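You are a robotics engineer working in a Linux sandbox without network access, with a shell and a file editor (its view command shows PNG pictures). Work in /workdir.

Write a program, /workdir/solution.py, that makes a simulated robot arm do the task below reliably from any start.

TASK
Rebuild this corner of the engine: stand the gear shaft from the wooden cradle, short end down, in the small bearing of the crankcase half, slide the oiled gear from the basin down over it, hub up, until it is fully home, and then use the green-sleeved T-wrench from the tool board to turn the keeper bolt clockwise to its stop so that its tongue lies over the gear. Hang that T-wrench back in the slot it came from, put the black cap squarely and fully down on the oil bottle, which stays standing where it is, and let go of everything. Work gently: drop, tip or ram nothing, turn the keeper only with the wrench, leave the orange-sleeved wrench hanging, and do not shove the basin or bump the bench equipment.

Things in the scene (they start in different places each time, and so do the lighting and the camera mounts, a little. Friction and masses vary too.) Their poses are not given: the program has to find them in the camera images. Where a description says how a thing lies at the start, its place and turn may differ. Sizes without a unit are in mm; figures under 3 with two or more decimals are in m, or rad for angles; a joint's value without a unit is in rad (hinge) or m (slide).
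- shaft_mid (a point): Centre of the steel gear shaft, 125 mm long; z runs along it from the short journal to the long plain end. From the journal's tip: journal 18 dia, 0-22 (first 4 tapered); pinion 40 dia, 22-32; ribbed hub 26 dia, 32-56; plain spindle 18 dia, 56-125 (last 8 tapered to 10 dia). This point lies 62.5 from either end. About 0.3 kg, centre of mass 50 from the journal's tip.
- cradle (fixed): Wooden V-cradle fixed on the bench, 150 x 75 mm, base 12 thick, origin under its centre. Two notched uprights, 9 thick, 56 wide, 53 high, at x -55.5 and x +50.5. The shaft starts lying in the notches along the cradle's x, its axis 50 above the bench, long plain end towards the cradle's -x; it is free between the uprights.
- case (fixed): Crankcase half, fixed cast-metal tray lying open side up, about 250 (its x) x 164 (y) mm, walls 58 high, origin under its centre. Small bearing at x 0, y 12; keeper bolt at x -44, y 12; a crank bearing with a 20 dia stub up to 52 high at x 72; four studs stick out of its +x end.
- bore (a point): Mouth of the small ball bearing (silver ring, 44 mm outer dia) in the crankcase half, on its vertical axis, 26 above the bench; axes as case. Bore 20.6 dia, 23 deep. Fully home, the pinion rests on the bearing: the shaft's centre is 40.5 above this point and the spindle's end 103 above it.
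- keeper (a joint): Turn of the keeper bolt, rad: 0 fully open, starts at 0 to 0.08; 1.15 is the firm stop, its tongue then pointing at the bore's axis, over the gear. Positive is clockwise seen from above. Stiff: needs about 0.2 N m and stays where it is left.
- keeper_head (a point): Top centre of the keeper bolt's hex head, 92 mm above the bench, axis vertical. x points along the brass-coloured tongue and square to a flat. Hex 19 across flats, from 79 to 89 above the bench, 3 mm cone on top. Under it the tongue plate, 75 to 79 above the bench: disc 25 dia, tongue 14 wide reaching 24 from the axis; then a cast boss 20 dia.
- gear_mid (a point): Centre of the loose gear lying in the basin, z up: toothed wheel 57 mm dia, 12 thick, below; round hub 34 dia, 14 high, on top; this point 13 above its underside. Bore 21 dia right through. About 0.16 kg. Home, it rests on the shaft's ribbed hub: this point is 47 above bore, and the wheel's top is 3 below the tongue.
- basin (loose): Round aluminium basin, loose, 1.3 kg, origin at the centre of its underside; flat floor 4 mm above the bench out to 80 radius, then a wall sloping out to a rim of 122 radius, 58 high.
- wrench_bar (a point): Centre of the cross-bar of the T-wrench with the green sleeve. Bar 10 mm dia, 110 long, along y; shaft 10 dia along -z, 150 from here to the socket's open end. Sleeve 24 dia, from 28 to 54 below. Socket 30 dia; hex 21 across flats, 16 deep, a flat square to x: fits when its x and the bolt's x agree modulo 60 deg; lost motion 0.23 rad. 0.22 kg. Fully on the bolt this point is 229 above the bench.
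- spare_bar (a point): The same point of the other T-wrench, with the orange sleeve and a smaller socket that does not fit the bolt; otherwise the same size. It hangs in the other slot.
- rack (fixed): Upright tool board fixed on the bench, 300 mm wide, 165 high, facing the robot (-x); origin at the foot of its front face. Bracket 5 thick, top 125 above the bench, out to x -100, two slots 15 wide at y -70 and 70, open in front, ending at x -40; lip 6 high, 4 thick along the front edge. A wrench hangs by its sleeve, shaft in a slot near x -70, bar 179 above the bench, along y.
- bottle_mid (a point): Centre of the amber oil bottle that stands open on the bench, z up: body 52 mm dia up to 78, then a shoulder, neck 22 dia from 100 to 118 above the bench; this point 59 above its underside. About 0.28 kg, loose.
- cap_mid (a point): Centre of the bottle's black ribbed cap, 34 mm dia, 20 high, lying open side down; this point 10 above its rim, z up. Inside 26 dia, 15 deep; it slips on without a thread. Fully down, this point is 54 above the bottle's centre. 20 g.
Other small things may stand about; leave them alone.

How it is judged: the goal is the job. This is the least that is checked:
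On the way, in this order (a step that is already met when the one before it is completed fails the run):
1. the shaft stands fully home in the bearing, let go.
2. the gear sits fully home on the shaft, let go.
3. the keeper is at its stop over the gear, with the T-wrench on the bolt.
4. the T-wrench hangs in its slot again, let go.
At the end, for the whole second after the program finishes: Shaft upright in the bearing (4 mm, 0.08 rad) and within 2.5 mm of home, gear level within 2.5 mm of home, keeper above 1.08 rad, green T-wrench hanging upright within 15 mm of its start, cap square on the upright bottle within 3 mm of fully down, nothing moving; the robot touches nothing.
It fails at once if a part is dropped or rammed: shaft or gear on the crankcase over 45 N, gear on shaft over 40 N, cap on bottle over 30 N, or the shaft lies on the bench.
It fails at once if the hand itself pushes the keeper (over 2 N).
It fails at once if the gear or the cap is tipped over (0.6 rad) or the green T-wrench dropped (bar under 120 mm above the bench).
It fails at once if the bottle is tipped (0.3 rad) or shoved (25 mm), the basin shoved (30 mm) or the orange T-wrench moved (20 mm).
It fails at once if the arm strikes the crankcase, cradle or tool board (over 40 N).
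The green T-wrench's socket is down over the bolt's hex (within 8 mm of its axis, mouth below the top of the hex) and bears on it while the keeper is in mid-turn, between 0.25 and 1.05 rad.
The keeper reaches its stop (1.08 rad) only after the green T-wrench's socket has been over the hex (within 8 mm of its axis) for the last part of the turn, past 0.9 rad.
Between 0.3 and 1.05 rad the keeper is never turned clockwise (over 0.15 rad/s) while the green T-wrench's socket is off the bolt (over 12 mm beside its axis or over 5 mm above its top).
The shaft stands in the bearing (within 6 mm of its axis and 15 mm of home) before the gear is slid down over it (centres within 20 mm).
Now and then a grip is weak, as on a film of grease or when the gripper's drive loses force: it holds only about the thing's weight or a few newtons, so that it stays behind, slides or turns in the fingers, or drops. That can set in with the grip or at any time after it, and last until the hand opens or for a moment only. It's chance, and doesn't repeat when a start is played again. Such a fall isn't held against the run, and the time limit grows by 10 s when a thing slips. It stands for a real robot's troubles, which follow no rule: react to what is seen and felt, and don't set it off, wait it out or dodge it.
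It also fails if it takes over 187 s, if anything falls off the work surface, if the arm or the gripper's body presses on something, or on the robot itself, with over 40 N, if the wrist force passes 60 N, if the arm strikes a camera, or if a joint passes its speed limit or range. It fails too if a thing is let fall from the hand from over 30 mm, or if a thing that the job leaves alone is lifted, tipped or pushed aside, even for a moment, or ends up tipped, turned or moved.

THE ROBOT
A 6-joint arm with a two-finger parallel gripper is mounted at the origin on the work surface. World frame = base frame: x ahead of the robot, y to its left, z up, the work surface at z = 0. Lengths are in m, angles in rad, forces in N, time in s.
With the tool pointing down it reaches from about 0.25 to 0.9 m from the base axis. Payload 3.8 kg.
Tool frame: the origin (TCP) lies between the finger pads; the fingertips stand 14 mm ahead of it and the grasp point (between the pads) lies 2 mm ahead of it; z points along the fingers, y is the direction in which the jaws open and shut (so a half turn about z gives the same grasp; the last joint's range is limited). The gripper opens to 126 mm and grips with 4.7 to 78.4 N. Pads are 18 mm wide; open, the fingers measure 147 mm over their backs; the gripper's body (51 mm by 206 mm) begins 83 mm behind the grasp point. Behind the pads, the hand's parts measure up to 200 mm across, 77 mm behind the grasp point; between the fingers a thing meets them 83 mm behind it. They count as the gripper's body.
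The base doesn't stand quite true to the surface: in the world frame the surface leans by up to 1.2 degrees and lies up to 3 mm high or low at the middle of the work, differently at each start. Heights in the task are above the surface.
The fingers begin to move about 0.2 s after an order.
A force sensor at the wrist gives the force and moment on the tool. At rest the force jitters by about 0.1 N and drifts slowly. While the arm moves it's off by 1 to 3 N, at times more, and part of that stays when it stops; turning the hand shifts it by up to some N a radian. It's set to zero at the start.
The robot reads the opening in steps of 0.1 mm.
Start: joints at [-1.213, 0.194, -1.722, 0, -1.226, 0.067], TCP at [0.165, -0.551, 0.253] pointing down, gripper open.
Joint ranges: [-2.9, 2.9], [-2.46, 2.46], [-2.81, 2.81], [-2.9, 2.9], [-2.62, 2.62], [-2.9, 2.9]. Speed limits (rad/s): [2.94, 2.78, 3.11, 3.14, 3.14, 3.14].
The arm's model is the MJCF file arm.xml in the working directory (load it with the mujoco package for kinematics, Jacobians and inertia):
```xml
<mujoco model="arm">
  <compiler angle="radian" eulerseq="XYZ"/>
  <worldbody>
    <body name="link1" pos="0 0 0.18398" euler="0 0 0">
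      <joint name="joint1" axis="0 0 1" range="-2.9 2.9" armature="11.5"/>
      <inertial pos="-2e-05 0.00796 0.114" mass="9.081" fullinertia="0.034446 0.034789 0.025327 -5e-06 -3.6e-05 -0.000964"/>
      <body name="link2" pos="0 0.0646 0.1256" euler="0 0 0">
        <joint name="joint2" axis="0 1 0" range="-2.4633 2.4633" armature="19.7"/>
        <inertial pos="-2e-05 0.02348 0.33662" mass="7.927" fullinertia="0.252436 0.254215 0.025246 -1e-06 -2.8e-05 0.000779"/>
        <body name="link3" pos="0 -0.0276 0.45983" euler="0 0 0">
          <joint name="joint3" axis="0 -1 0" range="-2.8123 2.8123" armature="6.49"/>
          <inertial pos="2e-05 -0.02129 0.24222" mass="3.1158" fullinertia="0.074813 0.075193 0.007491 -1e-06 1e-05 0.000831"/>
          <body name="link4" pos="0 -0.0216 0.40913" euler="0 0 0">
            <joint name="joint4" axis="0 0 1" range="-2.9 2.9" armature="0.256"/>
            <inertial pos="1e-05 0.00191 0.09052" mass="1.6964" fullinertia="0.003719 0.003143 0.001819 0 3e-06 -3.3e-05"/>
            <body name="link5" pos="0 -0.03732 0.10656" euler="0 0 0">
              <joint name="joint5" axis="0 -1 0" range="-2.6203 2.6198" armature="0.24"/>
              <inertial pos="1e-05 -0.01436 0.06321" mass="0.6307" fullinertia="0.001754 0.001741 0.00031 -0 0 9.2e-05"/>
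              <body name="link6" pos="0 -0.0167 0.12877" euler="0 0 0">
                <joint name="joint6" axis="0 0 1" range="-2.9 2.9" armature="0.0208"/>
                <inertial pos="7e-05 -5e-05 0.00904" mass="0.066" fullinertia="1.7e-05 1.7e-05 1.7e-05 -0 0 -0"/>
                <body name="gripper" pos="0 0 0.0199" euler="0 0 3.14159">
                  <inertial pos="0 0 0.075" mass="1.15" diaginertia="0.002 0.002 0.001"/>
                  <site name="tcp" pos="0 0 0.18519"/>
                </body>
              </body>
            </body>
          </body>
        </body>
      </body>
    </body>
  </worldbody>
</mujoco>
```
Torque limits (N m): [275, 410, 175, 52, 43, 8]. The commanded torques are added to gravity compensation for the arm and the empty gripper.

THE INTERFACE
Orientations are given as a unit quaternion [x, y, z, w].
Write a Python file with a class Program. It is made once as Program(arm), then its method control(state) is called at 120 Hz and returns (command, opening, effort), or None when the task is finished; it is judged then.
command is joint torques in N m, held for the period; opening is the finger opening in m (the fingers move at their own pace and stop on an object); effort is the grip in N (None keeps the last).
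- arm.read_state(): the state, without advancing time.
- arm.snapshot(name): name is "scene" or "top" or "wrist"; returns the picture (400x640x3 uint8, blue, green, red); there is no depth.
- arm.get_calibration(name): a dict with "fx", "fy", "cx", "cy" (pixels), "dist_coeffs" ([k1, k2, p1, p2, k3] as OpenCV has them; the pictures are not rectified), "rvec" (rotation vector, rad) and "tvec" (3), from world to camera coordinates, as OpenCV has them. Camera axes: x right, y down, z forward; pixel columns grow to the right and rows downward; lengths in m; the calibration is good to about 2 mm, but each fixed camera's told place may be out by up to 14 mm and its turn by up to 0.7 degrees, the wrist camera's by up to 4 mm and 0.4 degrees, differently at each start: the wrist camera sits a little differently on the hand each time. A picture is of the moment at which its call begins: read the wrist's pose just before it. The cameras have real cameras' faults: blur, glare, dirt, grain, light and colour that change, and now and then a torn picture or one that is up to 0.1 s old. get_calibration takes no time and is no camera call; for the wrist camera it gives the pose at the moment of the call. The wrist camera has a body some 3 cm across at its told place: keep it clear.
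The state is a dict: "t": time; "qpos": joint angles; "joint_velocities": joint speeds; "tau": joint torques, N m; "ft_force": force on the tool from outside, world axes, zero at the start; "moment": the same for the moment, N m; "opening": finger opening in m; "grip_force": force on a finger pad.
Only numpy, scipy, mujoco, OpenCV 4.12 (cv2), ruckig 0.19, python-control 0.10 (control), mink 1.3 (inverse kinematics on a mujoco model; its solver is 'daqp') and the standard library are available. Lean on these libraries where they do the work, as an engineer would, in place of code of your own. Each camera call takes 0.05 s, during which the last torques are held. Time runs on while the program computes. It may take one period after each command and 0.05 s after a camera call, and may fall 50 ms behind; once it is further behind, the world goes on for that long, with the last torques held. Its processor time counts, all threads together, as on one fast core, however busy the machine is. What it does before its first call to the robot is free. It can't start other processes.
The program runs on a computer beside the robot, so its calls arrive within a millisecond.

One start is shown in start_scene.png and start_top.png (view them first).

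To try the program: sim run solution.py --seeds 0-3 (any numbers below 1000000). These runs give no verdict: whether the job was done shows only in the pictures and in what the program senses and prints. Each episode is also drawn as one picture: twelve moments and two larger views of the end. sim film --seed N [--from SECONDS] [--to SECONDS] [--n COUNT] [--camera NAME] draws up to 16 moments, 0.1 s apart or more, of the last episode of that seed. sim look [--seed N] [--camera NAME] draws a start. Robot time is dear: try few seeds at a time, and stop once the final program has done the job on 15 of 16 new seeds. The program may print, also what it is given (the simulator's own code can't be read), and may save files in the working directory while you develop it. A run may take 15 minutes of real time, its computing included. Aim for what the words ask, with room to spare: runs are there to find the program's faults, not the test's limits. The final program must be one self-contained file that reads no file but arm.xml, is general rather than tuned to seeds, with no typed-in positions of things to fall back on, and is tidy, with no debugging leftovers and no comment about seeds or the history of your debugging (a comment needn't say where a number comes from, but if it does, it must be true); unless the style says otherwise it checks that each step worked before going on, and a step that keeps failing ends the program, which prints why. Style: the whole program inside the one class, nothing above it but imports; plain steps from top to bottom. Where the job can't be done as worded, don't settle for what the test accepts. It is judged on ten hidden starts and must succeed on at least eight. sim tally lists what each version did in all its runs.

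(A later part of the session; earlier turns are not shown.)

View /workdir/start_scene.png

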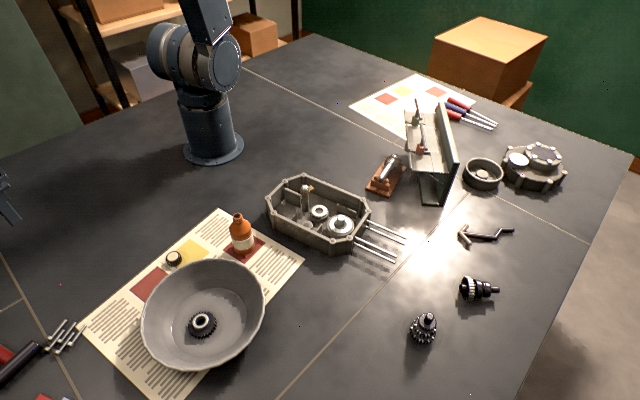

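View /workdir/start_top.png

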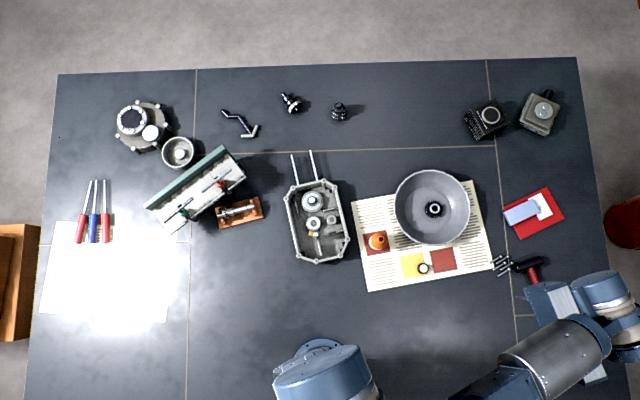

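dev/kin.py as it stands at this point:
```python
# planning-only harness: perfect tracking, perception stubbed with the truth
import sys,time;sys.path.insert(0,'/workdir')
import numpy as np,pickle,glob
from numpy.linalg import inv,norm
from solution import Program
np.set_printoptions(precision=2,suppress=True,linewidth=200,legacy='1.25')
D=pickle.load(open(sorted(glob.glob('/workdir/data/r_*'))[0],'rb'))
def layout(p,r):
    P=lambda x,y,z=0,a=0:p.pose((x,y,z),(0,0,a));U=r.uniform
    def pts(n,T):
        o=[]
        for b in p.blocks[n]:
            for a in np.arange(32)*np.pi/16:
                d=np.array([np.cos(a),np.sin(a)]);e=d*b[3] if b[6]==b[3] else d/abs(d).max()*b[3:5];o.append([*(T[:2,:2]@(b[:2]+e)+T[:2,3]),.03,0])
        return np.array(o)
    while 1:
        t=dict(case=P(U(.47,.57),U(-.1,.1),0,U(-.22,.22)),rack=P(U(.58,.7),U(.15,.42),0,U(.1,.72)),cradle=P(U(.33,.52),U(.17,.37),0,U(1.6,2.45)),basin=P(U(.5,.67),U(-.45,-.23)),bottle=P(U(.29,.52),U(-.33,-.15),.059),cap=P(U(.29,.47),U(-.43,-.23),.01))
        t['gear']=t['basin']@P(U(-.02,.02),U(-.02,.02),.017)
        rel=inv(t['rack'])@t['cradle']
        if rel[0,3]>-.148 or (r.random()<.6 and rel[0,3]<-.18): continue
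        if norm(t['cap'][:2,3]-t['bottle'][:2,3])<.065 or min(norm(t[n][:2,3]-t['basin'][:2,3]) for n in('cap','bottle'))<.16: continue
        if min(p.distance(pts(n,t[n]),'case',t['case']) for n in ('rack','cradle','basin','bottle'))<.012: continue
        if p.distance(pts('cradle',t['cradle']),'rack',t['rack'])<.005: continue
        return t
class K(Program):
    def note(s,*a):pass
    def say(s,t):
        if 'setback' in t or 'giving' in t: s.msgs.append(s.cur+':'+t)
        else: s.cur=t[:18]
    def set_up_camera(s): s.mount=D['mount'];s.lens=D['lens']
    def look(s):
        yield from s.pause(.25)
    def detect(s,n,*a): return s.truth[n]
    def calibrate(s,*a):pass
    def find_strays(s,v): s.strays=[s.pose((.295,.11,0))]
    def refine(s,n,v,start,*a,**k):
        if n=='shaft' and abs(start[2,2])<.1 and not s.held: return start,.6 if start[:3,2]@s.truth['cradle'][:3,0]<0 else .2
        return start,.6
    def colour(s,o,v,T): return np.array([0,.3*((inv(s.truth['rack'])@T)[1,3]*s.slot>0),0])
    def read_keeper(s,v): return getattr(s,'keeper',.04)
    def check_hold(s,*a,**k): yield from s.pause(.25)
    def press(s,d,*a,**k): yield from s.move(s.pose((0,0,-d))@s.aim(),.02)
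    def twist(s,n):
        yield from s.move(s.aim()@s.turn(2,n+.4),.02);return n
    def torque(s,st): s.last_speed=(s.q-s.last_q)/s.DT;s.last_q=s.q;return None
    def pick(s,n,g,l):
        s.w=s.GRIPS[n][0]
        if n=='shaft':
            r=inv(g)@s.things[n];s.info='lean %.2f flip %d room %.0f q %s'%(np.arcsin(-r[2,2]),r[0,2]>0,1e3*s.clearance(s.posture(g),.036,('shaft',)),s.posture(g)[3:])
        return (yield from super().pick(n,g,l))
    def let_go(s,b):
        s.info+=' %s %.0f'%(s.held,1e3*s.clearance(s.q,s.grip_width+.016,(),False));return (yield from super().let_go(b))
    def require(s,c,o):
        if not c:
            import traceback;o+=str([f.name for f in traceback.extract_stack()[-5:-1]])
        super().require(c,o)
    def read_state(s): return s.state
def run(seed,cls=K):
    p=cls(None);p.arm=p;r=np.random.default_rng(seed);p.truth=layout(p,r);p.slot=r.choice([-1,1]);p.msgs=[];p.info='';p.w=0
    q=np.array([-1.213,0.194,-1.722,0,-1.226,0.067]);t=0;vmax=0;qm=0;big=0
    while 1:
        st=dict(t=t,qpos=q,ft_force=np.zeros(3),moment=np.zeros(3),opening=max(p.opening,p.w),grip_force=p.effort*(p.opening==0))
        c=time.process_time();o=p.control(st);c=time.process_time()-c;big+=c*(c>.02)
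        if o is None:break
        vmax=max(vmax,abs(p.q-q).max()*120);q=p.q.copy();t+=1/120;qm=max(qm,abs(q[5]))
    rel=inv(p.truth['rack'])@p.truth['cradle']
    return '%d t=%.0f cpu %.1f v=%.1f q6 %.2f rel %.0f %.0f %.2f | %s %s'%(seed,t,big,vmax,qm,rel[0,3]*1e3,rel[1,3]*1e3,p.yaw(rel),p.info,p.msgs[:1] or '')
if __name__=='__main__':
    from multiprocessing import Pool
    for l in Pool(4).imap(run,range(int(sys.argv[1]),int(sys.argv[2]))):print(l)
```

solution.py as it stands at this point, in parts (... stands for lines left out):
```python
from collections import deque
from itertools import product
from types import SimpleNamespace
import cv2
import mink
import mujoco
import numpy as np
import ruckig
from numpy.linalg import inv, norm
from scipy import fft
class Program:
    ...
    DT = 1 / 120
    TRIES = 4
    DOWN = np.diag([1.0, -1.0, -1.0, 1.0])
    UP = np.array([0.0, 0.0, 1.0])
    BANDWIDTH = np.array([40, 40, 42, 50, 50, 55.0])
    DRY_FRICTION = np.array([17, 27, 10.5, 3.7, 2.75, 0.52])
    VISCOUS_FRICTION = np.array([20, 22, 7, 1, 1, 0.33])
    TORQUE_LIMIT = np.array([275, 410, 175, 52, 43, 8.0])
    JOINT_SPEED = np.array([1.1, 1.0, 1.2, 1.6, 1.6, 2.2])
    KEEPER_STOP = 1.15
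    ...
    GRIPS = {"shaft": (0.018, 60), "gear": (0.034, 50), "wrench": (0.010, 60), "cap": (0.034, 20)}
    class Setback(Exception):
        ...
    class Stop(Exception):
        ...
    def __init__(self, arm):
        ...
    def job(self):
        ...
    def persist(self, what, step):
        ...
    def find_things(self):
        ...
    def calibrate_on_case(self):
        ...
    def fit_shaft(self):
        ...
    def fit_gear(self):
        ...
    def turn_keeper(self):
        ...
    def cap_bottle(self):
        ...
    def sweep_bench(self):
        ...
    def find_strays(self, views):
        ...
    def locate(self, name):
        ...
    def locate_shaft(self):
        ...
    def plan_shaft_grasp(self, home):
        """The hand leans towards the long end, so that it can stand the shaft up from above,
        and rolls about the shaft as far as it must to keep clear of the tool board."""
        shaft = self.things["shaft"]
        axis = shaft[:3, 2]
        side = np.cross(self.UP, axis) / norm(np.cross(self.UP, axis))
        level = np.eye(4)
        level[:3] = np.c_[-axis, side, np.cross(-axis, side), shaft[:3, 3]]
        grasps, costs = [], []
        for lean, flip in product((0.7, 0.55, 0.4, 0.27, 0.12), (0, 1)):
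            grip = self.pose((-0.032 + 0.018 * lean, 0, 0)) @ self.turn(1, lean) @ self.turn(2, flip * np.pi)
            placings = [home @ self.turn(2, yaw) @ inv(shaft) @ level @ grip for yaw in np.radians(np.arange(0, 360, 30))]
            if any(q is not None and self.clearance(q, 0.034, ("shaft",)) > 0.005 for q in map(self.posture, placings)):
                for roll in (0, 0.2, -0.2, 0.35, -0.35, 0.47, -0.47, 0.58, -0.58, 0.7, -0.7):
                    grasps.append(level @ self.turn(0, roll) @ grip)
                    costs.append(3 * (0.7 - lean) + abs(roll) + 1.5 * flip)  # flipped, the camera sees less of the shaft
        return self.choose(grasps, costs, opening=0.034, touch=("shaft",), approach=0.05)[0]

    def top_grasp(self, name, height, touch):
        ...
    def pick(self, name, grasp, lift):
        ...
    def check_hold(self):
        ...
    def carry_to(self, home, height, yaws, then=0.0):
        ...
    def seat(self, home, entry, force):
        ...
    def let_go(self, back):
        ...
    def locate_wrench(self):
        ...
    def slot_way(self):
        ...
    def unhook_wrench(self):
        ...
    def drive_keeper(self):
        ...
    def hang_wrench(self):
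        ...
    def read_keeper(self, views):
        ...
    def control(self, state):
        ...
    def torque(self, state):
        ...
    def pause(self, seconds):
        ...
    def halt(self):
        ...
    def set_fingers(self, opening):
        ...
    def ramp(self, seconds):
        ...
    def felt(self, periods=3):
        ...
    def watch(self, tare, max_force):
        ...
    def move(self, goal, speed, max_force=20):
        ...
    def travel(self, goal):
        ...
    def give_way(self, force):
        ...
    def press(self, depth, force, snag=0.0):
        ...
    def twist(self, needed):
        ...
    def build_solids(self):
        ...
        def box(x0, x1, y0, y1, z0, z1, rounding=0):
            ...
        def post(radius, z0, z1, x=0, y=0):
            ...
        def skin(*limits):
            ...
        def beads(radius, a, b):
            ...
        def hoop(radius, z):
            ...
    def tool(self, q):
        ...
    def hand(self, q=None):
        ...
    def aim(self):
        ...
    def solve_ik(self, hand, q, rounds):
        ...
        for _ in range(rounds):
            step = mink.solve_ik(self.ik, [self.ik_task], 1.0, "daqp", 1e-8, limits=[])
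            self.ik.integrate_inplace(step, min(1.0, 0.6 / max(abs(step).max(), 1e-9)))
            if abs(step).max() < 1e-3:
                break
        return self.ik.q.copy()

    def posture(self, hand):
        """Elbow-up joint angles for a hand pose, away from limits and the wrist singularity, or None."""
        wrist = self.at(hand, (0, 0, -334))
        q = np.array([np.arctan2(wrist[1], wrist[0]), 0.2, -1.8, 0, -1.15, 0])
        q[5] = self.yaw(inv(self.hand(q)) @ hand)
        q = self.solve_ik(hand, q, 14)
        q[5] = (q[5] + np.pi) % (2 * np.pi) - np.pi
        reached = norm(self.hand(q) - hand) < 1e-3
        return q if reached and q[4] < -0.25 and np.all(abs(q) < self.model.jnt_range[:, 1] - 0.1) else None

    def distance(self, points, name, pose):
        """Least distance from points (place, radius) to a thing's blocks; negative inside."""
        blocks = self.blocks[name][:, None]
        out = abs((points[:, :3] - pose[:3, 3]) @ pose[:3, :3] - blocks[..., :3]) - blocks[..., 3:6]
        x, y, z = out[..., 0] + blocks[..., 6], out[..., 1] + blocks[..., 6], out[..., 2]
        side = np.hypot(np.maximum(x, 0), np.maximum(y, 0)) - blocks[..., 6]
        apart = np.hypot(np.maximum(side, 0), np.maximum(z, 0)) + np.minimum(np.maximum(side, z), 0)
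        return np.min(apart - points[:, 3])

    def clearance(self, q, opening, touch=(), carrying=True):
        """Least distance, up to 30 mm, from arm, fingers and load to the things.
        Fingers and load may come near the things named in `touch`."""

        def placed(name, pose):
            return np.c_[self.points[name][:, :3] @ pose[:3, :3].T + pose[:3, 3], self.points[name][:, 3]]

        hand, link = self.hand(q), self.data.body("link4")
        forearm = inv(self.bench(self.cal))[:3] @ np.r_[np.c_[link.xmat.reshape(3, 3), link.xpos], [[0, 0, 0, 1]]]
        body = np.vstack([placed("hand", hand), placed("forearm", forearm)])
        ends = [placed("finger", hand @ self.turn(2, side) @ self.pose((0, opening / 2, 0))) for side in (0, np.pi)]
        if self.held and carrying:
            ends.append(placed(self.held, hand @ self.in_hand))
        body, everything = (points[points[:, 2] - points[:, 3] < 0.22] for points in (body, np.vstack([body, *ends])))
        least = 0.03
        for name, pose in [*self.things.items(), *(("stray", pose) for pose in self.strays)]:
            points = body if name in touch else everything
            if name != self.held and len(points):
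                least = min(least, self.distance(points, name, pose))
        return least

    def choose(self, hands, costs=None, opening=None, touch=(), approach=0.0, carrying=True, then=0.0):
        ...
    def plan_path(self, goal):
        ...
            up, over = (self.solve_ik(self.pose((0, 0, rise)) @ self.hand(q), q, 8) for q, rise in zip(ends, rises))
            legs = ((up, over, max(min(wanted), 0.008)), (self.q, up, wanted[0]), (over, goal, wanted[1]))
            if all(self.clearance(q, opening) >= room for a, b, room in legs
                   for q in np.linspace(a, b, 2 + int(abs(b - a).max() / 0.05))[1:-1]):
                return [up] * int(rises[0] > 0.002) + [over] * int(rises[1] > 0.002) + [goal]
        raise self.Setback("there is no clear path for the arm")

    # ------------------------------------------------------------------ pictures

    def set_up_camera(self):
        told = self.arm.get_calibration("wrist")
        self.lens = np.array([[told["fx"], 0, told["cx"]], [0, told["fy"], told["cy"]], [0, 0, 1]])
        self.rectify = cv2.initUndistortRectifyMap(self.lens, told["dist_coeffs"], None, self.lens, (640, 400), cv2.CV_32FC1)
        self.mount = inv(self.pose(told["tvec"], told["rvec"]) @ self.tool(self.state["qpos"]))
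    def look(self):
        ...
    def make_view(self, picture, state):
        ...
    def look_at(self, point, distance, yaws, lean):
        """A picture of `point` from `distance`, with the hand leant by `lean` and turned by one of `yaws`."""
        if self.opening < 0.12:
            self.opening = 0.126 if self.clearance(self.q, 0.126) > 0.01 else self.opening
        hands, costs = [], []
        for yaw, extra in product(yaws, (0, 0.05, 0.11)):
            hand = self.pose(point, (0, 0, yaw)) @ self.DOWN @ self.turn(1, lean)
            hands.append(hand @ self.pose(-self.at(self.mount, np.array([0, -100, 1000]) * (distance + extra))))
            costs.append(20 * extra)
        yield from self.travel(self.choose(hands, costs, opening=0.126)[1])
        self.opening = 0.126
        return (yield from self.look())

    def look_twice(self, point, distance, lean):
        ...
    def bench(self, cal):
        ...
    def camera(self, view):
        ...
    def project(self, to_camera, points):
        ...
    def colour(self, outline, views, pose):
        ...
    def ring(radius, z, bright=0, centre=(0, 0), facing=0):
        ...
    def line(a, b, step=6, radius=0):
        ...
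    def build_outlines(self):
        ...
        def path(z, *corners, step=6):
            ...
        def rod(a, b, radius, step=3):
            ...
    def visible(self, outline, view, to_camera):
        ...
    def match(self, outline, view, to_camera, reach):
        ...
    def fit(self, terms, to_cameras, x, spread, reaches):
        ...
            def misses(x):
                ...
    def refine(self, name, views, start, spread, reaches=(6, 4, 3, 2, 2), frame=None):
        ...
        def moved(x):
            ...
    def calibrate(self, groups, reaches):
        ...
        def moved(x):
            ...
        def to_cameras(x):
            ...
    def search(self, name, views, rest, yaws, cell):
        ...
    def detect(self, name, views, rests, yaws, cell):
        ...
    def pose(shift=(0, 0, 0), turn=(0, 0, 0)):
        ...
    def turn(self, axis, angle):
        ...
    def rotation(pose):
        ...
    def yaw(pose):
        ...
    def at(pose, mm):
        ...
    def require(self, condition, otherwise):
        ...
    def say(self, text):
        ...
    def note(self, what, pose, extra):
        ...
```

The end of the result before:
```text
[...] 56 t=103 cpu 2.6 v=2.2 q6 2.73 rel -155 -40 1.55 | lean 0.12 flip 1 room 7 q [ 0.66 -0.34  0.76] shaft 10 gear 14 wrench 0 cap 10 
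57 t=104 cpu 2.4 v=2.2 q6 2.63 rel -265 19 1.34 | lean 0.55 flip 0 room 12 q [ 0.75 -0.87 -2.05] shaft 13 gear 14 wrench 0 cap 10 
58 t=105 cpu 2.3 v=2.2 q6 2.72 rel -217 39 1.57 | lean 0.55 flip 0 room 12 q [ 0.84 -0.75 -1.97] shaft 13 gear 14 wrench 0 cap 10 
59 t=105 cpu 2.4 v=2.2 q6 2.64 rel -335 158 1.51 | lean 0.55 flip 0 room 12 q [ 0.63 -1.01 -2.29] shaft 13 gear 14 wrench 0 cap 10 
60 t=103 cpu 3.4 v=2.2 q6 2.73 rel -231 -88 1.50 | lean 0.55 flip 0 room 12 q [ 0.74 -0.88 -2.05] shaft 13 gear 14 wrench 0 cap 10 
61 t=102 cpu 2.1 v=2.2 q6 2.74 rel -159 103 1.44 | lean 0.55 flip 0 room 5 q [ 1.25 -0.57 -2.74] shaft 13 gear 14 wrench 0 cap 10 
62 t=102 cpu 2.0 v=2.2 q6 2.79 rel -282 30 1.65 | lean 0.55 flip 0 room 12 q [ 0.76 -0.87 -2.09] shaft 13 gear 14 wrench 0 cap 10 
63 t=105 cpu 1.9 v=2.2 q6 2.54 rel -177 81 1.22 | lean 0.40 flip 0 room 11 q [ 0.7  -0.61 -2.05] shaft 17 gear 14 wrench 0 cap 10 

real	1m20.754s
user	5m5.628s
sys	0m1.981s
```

```bash
cd /workdir; python - <<'E'
s=open('solution.py').read()
def cut(a,b,new):
    global s
    i=s.index(a);j=s.index(b,i);s=s[:i]+new+s[j:]
cut("    def posture(self","    def distance(",'''    def comfortable(self, q):
        """Away from the joint limits and from the wrist's singularity."""
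        return q[4] < -0.22 and np.all(abs(q) < self.model.jnt_range[:, 1] - 0.08)

    def posture(self, hand):
        """Comfortable elbow-up joint angles for a hand pose, or None."""
        wrist = self.at(hand, (0, 0, -334))
        q = np.array([np.arctan2(wrist[1], wrist[0]), 0.2, -1.8, 0, -1.15, 0])
        q[5] = self.yaw(inv(self.hand(q)) @ hand)
        q = self.solve_ik(hand, q, 14)
        if q[4] > 0:
            q[3:] = q[3] + np.pi, -q[4], q[5] + np.pi
        q = (q + np.pi) % (2 * np.pi) - np.pi
        return q if norm(self.hand(q) - hand) < 1e-3 and self.comfortable(q) else None

''')
cut("    def clearance(self","    # ------------------------------------------------------------------ pictures",'''    def clearance(self, hand, opening, touch=(), carrying=True, q=None):
        """Room, up to 30 mm, around the hand, and around the forearm if q is given. Fingers and load
        are placed more exactly, so their room counts double; they may touch the things in `touch`."""

        def placed(name, pose):
            points = np.c_[self.points[name][:, :3] @ pose[:3, :3].T + pose[:3, 3], self.points[name][:, 3]]
            return points[points[:, 2] - points[:, 3] < 0.22]

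        body = [placed("hand", hand)]
        if q is not None:
            to_bench, link = hand @ inv(self.tool(q)), self.data.body("link4")
            body.append(placed("forearm", to_bench @ np.r_[np.c_[link.xmat.reshape(3, 3), link.xpos], [[0, 0, 0, 1]]]))
        ends = [placed("finger", hand @ self.turn(2, side) @ self.pose((0, opening / 2, 0))) for side in (0, np.pi)]
        if self.held and carrying:
            ends.append(placed(self.held, hand @ self.in_hand))
        least = 0.03
        for points, worth, skip in ((np.vstack(body), 1, ()), (np.vstack(ends), 2, touch)):
            for name, pose in [*self.things.items(), *(("stray", pose) for pose in self.strays)]:
                if len(points) and name != self.held and name not in skip:
                    least = min(least, worth * self.distance(points, name, pose))
        return least

    def choose(self, hands, costs=None, opening=None, touch=(), approach=0.0, carrying=True, then=0.0):
        """The handiest of some hand poses, and its joint angles. The ways back and up by `approach` must
        be clear as well, and the last joint must have room to turn the hand by `then` about the vertical."""
        opening = max(self.opening, self.state["opening"]) if opening is None else opening
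        best = (np.inf,)
        for hand, cost in sorted(zip(hands, costs or [0] * len(hands)), key=lambda pair: pair[1]):
            if cost > best[0] or self.clearance(hand, opening, touch, carrying) < 0.003:
                continue
            q = self.posture(hand)
            if q is None or abs(q[5] - then) > 2.82:
                continue
            cost += 0.5 * np.max(abs(q - self.q) / self.JOINT_SPEED)
            if cost > best[0]:
                continue
            way = [hand] + [pose for far in (approach / 2, approach) if far
                            for pose in (hand @ self.pose((0, 0, -far)), self.pose((0, 0, 0.7 * far)) @ hand)]
            postures = [self.solve_ik(pose, q, 4) for pose in way]
            room = min(self.clearance(pose, opening, touch, carrying, joints) for pose, joints in zip(way, postures))
            cost += 250 * max(0.016 - room, 0) + 10 * (0.03 - room)
            if room >= 0.003 and cost < best[0] and all(map(self.comfortable, postures)):
                best = cost, hand, q
        self.require(len(best) > 1, "there is no clear pose for the hand")
        return best[1:]

    def plan_path(self, goal):
        """Joint waypoints to `goal`: straight there, or else out and up from both ends and across."""
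        opening = max(self.opening, self.state["opening"])

        def room(q):
            inside = np.all(abs(q) < self.model.jnt_range[:, 1] - 0.03)
            return self.clearance(self.hand(q), opening, q=q) if inside else -1

        def clear(a, b, wanted):
            return all(room(q) >= wanted for q in np.linspace(a, b, 3 + int(abs(b - a).max() / 0.04))[1:])

        def raised(q, height):
            hand = self.hand(q)
            rise, wanted = height - hand[2, 3], min(0.016, room(q) - 0.002, 0.6 * room(q))
            if rise < 0.002:
                return q
            for back, upright in product((0, 1), (0, 0.5)):
                lean = np.cross(hand[:3, 2], -self.UP)
                pose = self.pose(hand[:3, 3] + rise * (self.UP - back * hand[:3, 2] * (1, 1, 0)), upright * lean)
                above = self.solve_ik(pose @ self.pose(-hand[:3, 3]) @ hand, q, 8)
                if abs(above - q).max() < 1.5 and clear(q, above, wanted):
                    return above

        ends = (self.q, goal)
        wanted = max(min(0.02, *(room(q) - 0.002 for q in ends)), 0.008)
        for height in min(self.hand(q)[2, 3] for q in ends) + np.array([0, 0.04, 0.08, 0.12, 0.17, 0.23, 0.3, 0.38]):
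            up, over = (raised(q, height) for q in ends)
            if up is not None and over is not None and clear(up, over, wanted):
                return [q for q, end in zip((up, over), ends) if q is not end] + [goal]
        raise self.Setback("there is no clear path for the arm")

''')
s=s.replace("self.clearance(self.q, 0.126)","self.clearance(self.aim(), 0.126)")
s=s.replace('''            if any(q is not None and self.clearance(q, 0.034, ("shaft",)) > 0.005 for q in map(self.posture, placings)):
                for roll in (0, 0.2, -0.2, 0.35, -0.35, 0.47, -0.47, 0.58, -0.58, 0.7, -0.7):''','''            if any(self.clearance(hand, 0.034, ("shaft",)) > 0.01 and self.posture(hand) is not None for hand in placings):
                for roll in np.arange(-0.8, 0.81, 0.1):''')
s=s.replace("-0.032 + 0.018 * lean","-0.030 + 0.018 * lean")
open('solution.py','w').write(s)
t=open('dev/kin.py').read()
t=t.replace("s.clearance(s.posture(g),.036","s.clearance(g,.034").replace("s.clearance(s.q,","s.clearance(s.aim(),")
open('dev/kin.py','w').write(t)
E
export OMP_NUM_THREADS=1 OPENBLAS_NUM_THREADS=1; time python dev/kin.py 0 100 | cut -c1-230
```

```text
0 t=103 cpu 3.9 v=2.2 q6 2.58 rel -313 -21 1.75 | lean 0.70 flip 0 room 19 q [ 0.59 -1.24 -2.52] shaft 14 gear 29 wrench 0 cap 20 
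1 t=102 cpu 3.6 v=2.2 q6 2.79 rel -227 51 1.24 | lean 0.70 flip 0 room 22 q [ 1.   -0.87 -2.25] shaft 14 gear 29 wrench 0 cap 20 
2 t=100 cpu 3.8 v=2.2 q6 2.80 rel -261 7 1.28 | lean 0.55 flip 0 room 15 q [ 0.51 -1.24 -1.92] shaft 22 gear 29 wrench 0 cap 20 
3 t=102 cpu 4.5 v=2.2 q6 2.79 rel -172 111 1.71 | lean 0.40 flip 0 room 16 q [ 1.09 -0.56 -2.79] shaft 20 gear 29 wrench 0 cap 20 
4 t=101 cpu 3.0 v=2.2 q6 2.75 rel -263 164 1.33 | lean 0.55 flip 0 room 15 q [ 0.52 -1.24 -1.9 ] shaft 19 gear 29 wrench 0 cap 20 
5 t=102 cpu 3.9 v=2.2 q6 2.66 rel -203 115 2.11 | lean 0.27 flip 0 room 21 q [ 0.72 -0.6  -2.52] shaft 6 gear 29 wrench 0 cap 20 
6 t=100 cpu 4.3 v=2.2 q6 2.75 rel -319 58 1.65 | lean 0.70 flip 0 room 19 q [ 0.74 -1.11 -2.4 ] shaft 14 gear 29 wrench 0 cap 20 
7 t=100 cpu 4.4 v=2.2 q6 2.75 rel -154 182 1.44 | lean 0.40 flip 1 room 16 q [ 1.07 -0.63  0.24] shaft 15 gear 29 wrench 0 cap 20 
8 t=103 cpu 3.7 v=2.2 q6 2.79 rel -205 49 1.58 | lean 0.70 flip 0 room 16 q [ 0.81 -1.14 -2.79] shaft 14 gear 29 wrench 0 cap 20 
9 t=103 cpu 5.5 v=2.2 q6 2.82 rel -167 -42 1.67 | lean 0.12 flip 1 room 7 q [ 0.58 -0.47  0.69] shaft 18 gear 29 wrench 0 cap 20 
10 t=102 cpu 4.2 v=2.2 q6 2.56 rel -172 163 1.08 | lean 0.40 flip 0 room 16 q [ 0.7  -0.61 -2.08] shaft 20 gear 29 wrench 0 cap 20 
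11 t=105 cpu 3.7 v=2.2 q6 2.82 rel -249 80 1.85 | lean 0.70 flip 0 room 17 q [ 0.78 -1.09 -2.35] shaft 14 gear 29 wrench 0 cap 20 
12 t=103 cpu 4.4 v=2.2 q6 2.67 rel -306 178 1.51 | lean 0.70 flip 0 room 22 q [ 0.82 -1.04 -2.33] shaft 14 gear 29 wrench 0 cap 20 
13 t=100 cpu 3.2 v=2.2 q6 2.80 rel -219 -47 2.14 | lean 0.40 flip 0 room 12 q [ 0.6  -0.98 -2.8 ] shaft 17 gear 29 wrench 0 cap 20 
14 t=100 cpu 3.9 v=2.2 q6 2.79 rel -193 80 1.56 | lean 0.55 flip 0 room 15 q [ 1.04 -0.73 -2.71] shaft 19 gear 29 wrench 0 cap 20 
15 t=101 cpu 4.6 v=2.2 q6 2.79 rel -266 -101 2.20 | lean 0.70 flip 0 room 18 q [ 0.64 -1.22 -2.62] shaft 14 gear 29 wrench 0 cap 20 
16 t=104 cpu 5.2 v=2.2 q6 2.50 rel -268 -72 1.80 | lean 0.40 flip 0 room 14 q [ 0.39 -1.15 -1.89] shaft 17 gear 29 wrench 0 cap 20 
17 t=99 cpu 3.1 v=2.2 q6 2.77 rel -157 -65 1.28 | lean 0.55 flip 0 room 15 q [ 1.09 -0.71 -2.77] shaft 22 gear 29 wrench 0 cap 20 
18 t=101 cpu 4.0 v=2.2 q6 2.55 rel -265 24 1.40 | lean 0.70 flip 0 room 22 q [ 0.8  -1.08 -2.29] shaft 14 gear 29 wrench 0 cap 20 
19 t=100 cpu 5.0 v=2.2 q6 2.81 rel -321 77 1.66 | lean 0.70 flip 0 room 22 q [ 0.86 -1.   -2.31] shaft 14 gear 29 wrench 0 cap 20 
20 t=104 cpu 4.3 v=2.2 q6 2.76 rel -192 224 1.46 | lean 0.40 flip 0 room 5 q [ 0.69 -0.71 -2.32] shaft 17 gear 29 wrench 0 cap 20 
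21 t=105 cpu 4.8 v=2.2 q6 2.63 rel -197 189 1.14 | lean 0.70 flip 0 room 22 q [ 1.06 -0.81 -2.19] shaft 14 gear 29 wrench 0 cap 20 
22 t=100 cpu 4.2 v=2.2 q6 2.57 rel -225 -62 1.96 | lean 0.40 flip 0 room 16 q [ 0.71 -0.8  -2.57] shaft 17 gear 29 wrench 0 cap 20 
23 t=103 cpu 4.5 v=2.2 q6 2.70 rel -195 52 1.59 | lean 0.40 flip 0 room 5 q [ 0.65 -0.78 -2.38] shaft 20 gear 29 wrench 0 cap 20 
24 t=100 cpu 4.4 v=2.2 q6 2.73 rel -153 45 2.20 | lean 0.12 flip 1 room 12 q [ 1.74 -0.5  -0.61] shaft 4 gear 29 wrench 0 cap 20 
25 t=104 cpu 5.5 v=2.2 q6 2.64 rel -323 4 1.73 | lean 0.70 flip 0 room 14 q [ 0.67 -1.27 -1.97] shaft 14 gear 29 wrench 0 cap 20 
26 t=24 cpu 3.2 v=2.2 q6 2.77 rel -166 16 2.06 | lean 0.40 flip 0 room 12 q [ 1.72 -0.66  2.62] ['stand the shaft in:setback: there is no clear path for the arm']
27 t=103 cpu 5.0 v=2.2 q6 2.63 rel -275 -189 1.63 | lean 0.70 flip 0 room 16 q [ 0.69 -1.22 -2.05] shaft 14 gear 29 wrench 0 cap 20 
28 t=100 cpu 4.2 v=2.2 q6 2.82 rel -295 3 1.74 | lean 0.70 flip 0 room 16 q [ 0.57 -1.32 -2.14] shaft 14 gear 29 wrench 0 cap 20 
29 t=24 cpu 4.1 v=2.2 q6 2.80 rel -157 -118 2.20 | lean 0.40 flip 0 room 12 q [ 1.22 -0.95  2.64] ['stand the shaft in:setback: there is no clear path for the arm']
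30 t=100 cpu 4.0 v=2.2 q6 2.71 rel -309 18 1.30 | lean 0.70 flip 0 room 16 q [ 0.6  -1.28 -2.12] shaft 14 gear 29 wrench 0 cap 20 
31 t=103 cpu 4.7 v=2.2 q6 2.82 rel -236 -178 1.82 | lean 0.70 flip 0 room 16 q [ 0.58 -1.29 -2.14] shaft 14 gear 29 wrench 0 cap 20 
32 t=104 cpu 4.7 v=2.2 q6 2.80 rel -256 100 1.84 | lean 0.70 flip 0 room 22 q [ 0.75 -1.11 -2.39] shaft 14 gear 29 wrench 0 cap 20 
33 t=99 cpu 4.1 v=2.2 q6 2.80 rel -286 159 1.71 | lean 0.70 flip 0 room 18 q [ 0.6  -1.23 -2.37] shaft 14 gear 29 wrench 0 cap 20 
34 t=103 cpu 4.4 v=2.2 q6 2.73 rel -166 193 1.66 | lean 0.40 flip 0 room 16 q [ 1.26 -0.38 -2.73] shaft 17 gear 29 wrench 0 cap 20 
35 t=99 cpu 4.1 v=2.2 q6 2.74 rel -260 -14 1.35 | lean 0.70 flip 0 room 22 q [ 0.71 -1.16 -2.39] shaft 14 gear 29 wrench 0 cap 20 
36 t=107 cpu 4.3 v=2.2 q6 2.80 rel -194 64 1.53 | lean 0.12 flip 1 room 25 q [-0.15 -0.35  2.23] shaft 9 gear 19 wrench 0 cap 20 
37 t=104 cpu 5.3 v=2.2 q6 2.62 rel -241 32 1.24 | lean 0.70 flip 0 room 22 q [ 0.99 -0.88 -2.26] shaft 14 gear 29 wrench 0 cap 20 
38 t=23 cpu 3.8 v=2.2 q6 2.75 rel -154 55 1.61 | lean 0.55 flip 0 room 6 q [ 1.52 -0.87  2.63] ['stand the shaft in:setback: there is no clear path for the arm']
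39 t=106 cpu 4.7 v=2.2 q6 2.66 rel -265 68 1.81 | lean 0.40 flip 0 room 20 q [ 0.3  -1.15 -2.17] shaft 16 gear 29 wrench 0 cap 20 
40 t=102 cpu 5.1 v=2.2 q6 2.81 rel -192 27 1.44 | lean 0.70 flip 0 room 15 q [ 0.9  -1.04 -2.81] shaft 14 gear 29 wrench 0 cap 20 
41 t=22 cpu 3.7 v=2.2 q6 2.80 rel -166 -89 2.10 | lean 0.40 flip 0 room 12 q [ 1.31 -0.88  2.71] ['stand the shaft in:setback: there is no clear path for the arm']
42 t=102 cpu 4.4 v=2.2 q6 2.78 rel -222 -28 1.76 | lean 0.55 flip 0 room 10 q [ 0.66 -0.99 -2.45] shaft 20 gear 29 wrench 0 cap 20 
43 t=101 cpu 4.1 v=2.2 q6 2.81 rel -172 22 1.11 | lean 0.70 flip 0 room 16 q [ 1.23 -0.7  -2.48] shaft 14 gear 29 wrench 0 cap 20 
44 t=100 cpu 4.3 v=2.2 q6 2.65 rel -246 -26 1.47 | lean 0.70 flip 0 room 22 q [ 0.65 -1.25 -2.39] shaft 14 gear 29 wrench 0 cap 20 
45 t=102 cpu 4.6 v=2.2 q6 2.74 rel -163 109 1.36 | lean 0.40 flip 0 room 16 q [ 0.93 -0.56 -2.52] shaft 18 gear 29 wrench 0 cap 20 
46 t=100 cpu 4.4 v=2.2 q6 2.70 rel -367 26 1.67 | lean 0.70 flip 0 room 16 q [ 0.69 -1.2  -2.07] shaft 14 gear 29 wrench 0 cap 20 
47 t=99 cpu 5.1 v=2.2 q6 2.72 rel -343 117 1.46 | lean 0.70 flip 0 room 15 q [ 0.56 -1.36 -2.05] shaft 14 gear 29 wrench 0 cap 20 
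48 t=101 cpu 4.2 v=2.2 q6 2.79 rel -208 91 1.62 | lean 0.70 flip 0 room 16 q [ 0.85 -1.1  -2.79] shaft 14 gear 29 wrench 0 cap 20 
49 t=106 cpu 4.3 v=2.2 q6 2.73 rel -186 90 1.74 | lean 0.40 flip 0 room 16 q [ 1.3  -0.35 -2.73] shaft 20 gear 29 wrench 0 cap 20 
50 t=102 cpu 4.2 v=2.2 q6 2.66 rel -165 122 1.38 | lean 0.40 flip 0 room 16 q [ 0.79 -0.24 -1.88] shaft 18 gear 29 wrench 0 cap 20 
51 t=101 cpu 3.8 v=2.2 q6 2.72 rel -280 -21 2.04 | lean 0.55 flip 0 room 16 q [ 0.65 -0.99 -2.27] shaft 20 gear 29 wrench 0 cap 20 
52 t=102 cpu 3.7 v=2.2 q6 2.49 rel -238 92 1.68 | lean 0.70 flip 0 room 22 q [ 0.6  -1.26 -2.49] shaft 14 gear 29 wrench 0 cap 20 
53 t=100 cpu 3.5 v=2.2 q6 2.78 rel -185 98 1.48 | lean 0.55 flip 0 room 15 q [ 1.04 -0.76 -2.78] shaft 19 gear 29 wrench 0 cap 20 
54 t=23 cpu 3.6 v=2.2 q6 2.80 rel -166 89 1.65 | lean 0.40 flip 0 room 12 q [ 1.37 -0.84  2.7 ] ['stand the shaft in:setback: there is no clear path for the arm']
55 t=105 cpu 5.6 v=2.2 q6 2.63 rel -226 245 1.87 | lean 0.70 flip 0 room 16 q [ 0.9  -1.01 -2.56] shaft 14 gear 29 wrench 0 cap 20 
56 t=101 cpu 4.7 v=2.2 q6 2.74 rel -155 -40 1.55 | lean 0.12 flip 1 room 3 q [ 0.76 -0.32  0.66] shaft 18 gear 29 wrench 0 cap 20 
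57 t=101 cpu 4.8 v=2.2 q6 2.76 rel -265 19 1.34 | lean 0.70 flip 0 room 22 q [ 0.91 -0.96 -2.24] shaft 14 gear 29 wrench 0 cap 20 
58 t=102 cpu 3.7 v=2.2 q6 2.78 rel -217 39 1.57 | lean 0.70 flip 0 room 18 q [ 1.11 -0.78 -2.36] shaft 14 gear 29 wrench 0 cap 20 
59 t=105 cpu 5.0 v=2.2 q6 2.51 rel -335 158 1.51 | lean 0.70 flip 0 room 16 q [ 0.73 -1.12 -2.42] shaft 14 gear 29 wrench 0 cap 20 
60 t=102 cpu 4.3 v=2.2 q6 2.58 rel -231 -88 1.50 | lean 0.70 flip 0 room 22 q [ 0.89 -0.97 -2.23] shaft 14 gear 29 wrench 0 cap 20 
61 t=103 cpu 4.0 v=2.2 q6 2.75 rel -159 103 1.44 | lean 0.40 flip 0 room 16 q [ 1.15 -0.36 -2.56] shaft 17 gear 29 wrench 0 cap 20 
62 t=101 cpu 5.1 v=2.2 q6 2.71 rel -282 30 1.65 | lean 0.70 flip 0 room 22 q [ 0.9  -0.96 -2.28] shaft 14 gear 29 wrench 0 cap 20 
63 t=104 cpu 4.6 v=2.2 q6 2.63 rel -177 81 1.22 | lean 0.70 flip 0 room 15 q [ 1.04 -0.86 -2.54] shaft 14 gear 29 wrench 0 cap 20 
64 t=102 cpu 4.4 v=2.2 q6 2.77 rel -211 -131 1.94 | lean 0.55 flip 0 room 16 q [ 0.69 -1.09 -2.77] shaft 22 gear 29 wrench 0 cap 20 
65 t=105 cpu 4.4 v=2.2 q6 2.73 rel -301 -10 1.53 | lean 0.70 flip 0 room 16 q [ 0.79 -1.08 -2.22] shaft 14 gear 29 wrench 0 cap 20 
66 t=105 cpu 5.7 v=2.2 q6 2.71 rel -197 189 1.56 | lean 0.55 flip 0 room 15 q [ 1.24 -0.54 -2.66] shaft 19 gear 29 wrench 0 cap 20 
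67 t=105 cpu 5.1 v=2.2 q6 2.74 rel -177 -6 1.83 | lean 0.27 flip 0 room 12 q [ 0.92 -0.53 -2.73] shaft 7 gear 29 wrench 0 cap 20 
68 t=103 cpu 5.4 v=2.2 q6 2.77 rel -170 -123 1.93 | lean 0.27 flip 0 room 10 q [ 0.7  -0.74 -2.77] shaft 6 gear 29 wrench 0 cap 20 
69 t=105 cpu 5.3 v=2.2 q6 2.82 rel -205 116 1.00 | lean 0.70 flip 0 room 18 q [ 0.97 -0.89 -2.24] shaft 14 gear 29 wrench 0 cap 20 
70 t=104 cpu 5.1 v=2.2 q6 2.82 rel -226 117 1.51 | lean 0.70 flip 0 room 22 q [ 1.   -0.87 -2.23] shaft 14 gear 29 wrench 0 cap 20 
71 t=101 cpu 4.2 v=2.2 q6 2.56 rel -200 -16 1.37 | lean 0.70 flip 0 room 16 q [ 1.09 -0.78 -2.3 ] shaft 14 gear 29 wrench 0 cap 20 
72 t=103 cpu 4.6 v=2.2 q6 2.62 rel -197 136 1.76 | lean 0.40 flip 0 room 18 q [ 0.94 -0.59 -2.62] shaft 20 gear 29 wrench 0 cap 20 
73 t=102 cpu 4.6 v=2.2 q6 2.79 rel -261 17 1.49 | lean 0.40 flip 0 room 20 q [ 0.43 -1.12 -1.82] shaft 21 gear 29 wrench 0 cap 20 
74 t=105 cpu 4.4 v=2.2 q6 2.82 rel -293 152 2.00 | lean 0.70 flip 0 room 22 q [ 0.66 -1.18 -2.46] shaft 14 gear 29 wrench 0 cap 20 
75 t=100 cpu 3.2 v=2.2 q6 2.66 rel -188 79 1.27 | lean 0.55 flip 0 room 19 q [ 0.84 -0.81 -2.34] shaft 21 gear 29 wrench 0 cap 20 
76 t=100 cpu 3.9 v=2.2 q6 2.68 rel -239 -76 1.16 | lean 0.55 flip 0 room 16 q [ 0.63 -1.11 -1.86] shaft 22 gear 29 wrench 0 cap 20 
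77 t=100 cpu 4.2 v=2.2 q6 2.51 rel -290 -53 1.87 | lean 0.70 flip 0 room 22 q [ 0.57 -1.3  -2.51] shaft 14 gear 29 wrench 0 cap 20 
78 t=102 cpu 4.4 v=2.2 q6 2.76 rel -191 23 1.95 | lean 0.27 flip 0 room 19 q [ 0.96 -0.43 -2.65] shaft 14 gear 29 wrench 0 cap 20 
79 t=99 cpu 3.7 v=2.2 q6 2.66 rel -220 28 1.55 | lean 0.70 flip 0 room 18 q [ 0.75 -1.14 -2.29] shaft 14 gear 29 wrench 0 cap 20 
80 t=105 cpu 4.3 v=2.2 q6 2.77 rel -162 33 1.46 | lean 0.40 flip 0 room 16 q [ 1.2  -0.45 -2.77] shaft 17 gear 29 wrench 0 cap 20 
81 t=101 cpu 3.7 v=2.2 q6 2.82 rel -173 -26 1.64 | lean 0.40 flip 0 room 16 q [ 1.27 -0.29 -2.61] shaft 17 gear 29 wrench 0 cap 20 
82 t=101 cpu 4.6 v=2.2 q6 2.77 rel -315 104 1.04 | lean 0.70 flip 0 room 22 q [ 1.01 -0.86 -2.29] shaft 14 gear 29 wrench 0 cap 20 
83 t=100 cpu 4.0 v=2.2 q6 2.76 rel -275 48 1.67 | lean 0.40 flip 0 room 20 q [ 0.31 -1.19 -2.02] shaft 17 gear 29 wrench 0 cap 20 
84 t=105 cpu 4.3 v=2.2 q6 2.78 rel -207 43 1.53 | lean 0.70 flip 0 room 16 q [ 0.97 -0.93 -2.55] shaft 14 gear 29 wrench 0 cap 20 
85 t=100 cpu 4.6 v=2.2 q6 2.76 rel -281 -77 1.69 | lean 0.55 flip 0 room 15 q [ 0.53 -1.24 -1.88] shaft 19 gear 29 wrench 0 cap 20 
86 t=100 cpu 3.7 v=2.2 q6 2.80 rel -240 144 1.66 | lean 0.70 flip 0 room 22 q [ 0.8  -1.07 -2.31] shaft 14 gear 29 wrench 0 cap 20 
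87 t=23 cpu 4.1 v=2.2 q6 2.77 rel -171 11 2.12 | lean 0.40 flip 0 room 12 q [ 1.37 -0.85  2.66] ['stand the shaft in:setback: there is no clear path for the arm']
88 t=24 cpu 3.0 v=2.2 q6 2.33 rel -163 106 1.63 |  ["stand the shaft in:setback: there is no clear pose for the hand['persist', 'fit_shaft', 'plan_shaft_grasp', 'choose']"]
89 t=103 cpu 4.3 v=2.2 q6 2.76 rel -235 104 1.81 | lean 0.70 flip 0 room 16 q [ 0.79 -1.08 -2.52] shaft 14 gear 29 wrench 0 cap 20 
90 t=99 cpu 3.6 v=2.2 q6 2.72 rel -202 5 1.15 | lean 0.70 flip 0 room 22 q [ 0.85 -1.02 -2.3 ] shaft 14 gear 29 wrench 0 cap 20 
91 t=99 cpu 3.7 v=2.2 q6 2.81 rel -221 26 1.43 | lean 0.70 flip 0 room 22 q [ 0.87 -1.   -2.25] shaft 14 gear 29 wrench 0 cap 20 
92 t=103 cpu 3.9 v=2.2 q6 2.61 rel -236 163 1.72 | lean 0.70 flip 0 room 16 q [ 0.67 -1.17 -2.46] shaft 14 gear 20 wrench 0 cap 20 
93 t=102 cpu 3.2 v=2.2 q6 2.40 rel -238 -73 1.11 | lean 0.70 flip 0 room 22 q [ 0.84 -1.02 -2.3 ] shaft 14 gear 29 wrench 0 cap 20 
94 t=99 cpu 3.7 v=2.2 q6 2.72 rel -196 8 1.71 | lean 0.40 flip 0 room 18 q [ 0.86 -0.72 -2.72] shaft 20 gear 29 wrench 0 cap 20 
95 t=103 cpu 3.6 v=2.2 q6 2.76 rel -228 36 1.84 | lean 0.70 flip 0 room 16 q [ 1.07 -0.87 -2.66] shaft 14 gear 29 wrench 0 cap 20 
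96 t=100 cpu 3.4 v=2.2 q6 2.79 rel -238 126 1.61 | lean 0.70 flip 0 room 22 q [ 0.68 -1.18 -2.42] shaft 14 gear 29 wrench 0 cap 20 
97 t=101 cpu 3.9 v=2.2 q6 2.74 rel -177 143 1.99 | lean 0.27 flip 1 room 16 q [ 1.12 -0.57  0.08] shaft 12 gear 29 wrench 0 cap 20 
98 t=23 cpu 3.0 v=2.2 q6 2.75 rel -177 53 2.04 | lean 0.40 flip 0 room 12 q [ 1.35 -0.86  2.64] ['stand the shaft in:setback: there is no clear path for the arm']
99 t=100 cpu 4.2 v=2.2 q6 2.78 rel -334 -98 1.59 | lean 0.55 flip 0 room 17 q [ 0.74 -0.89 -2.02] shaft 22 gear 29 wrench 0 cap 20 

real	3m9.287s
user	12m3.317s
sys	0m3.616s
```

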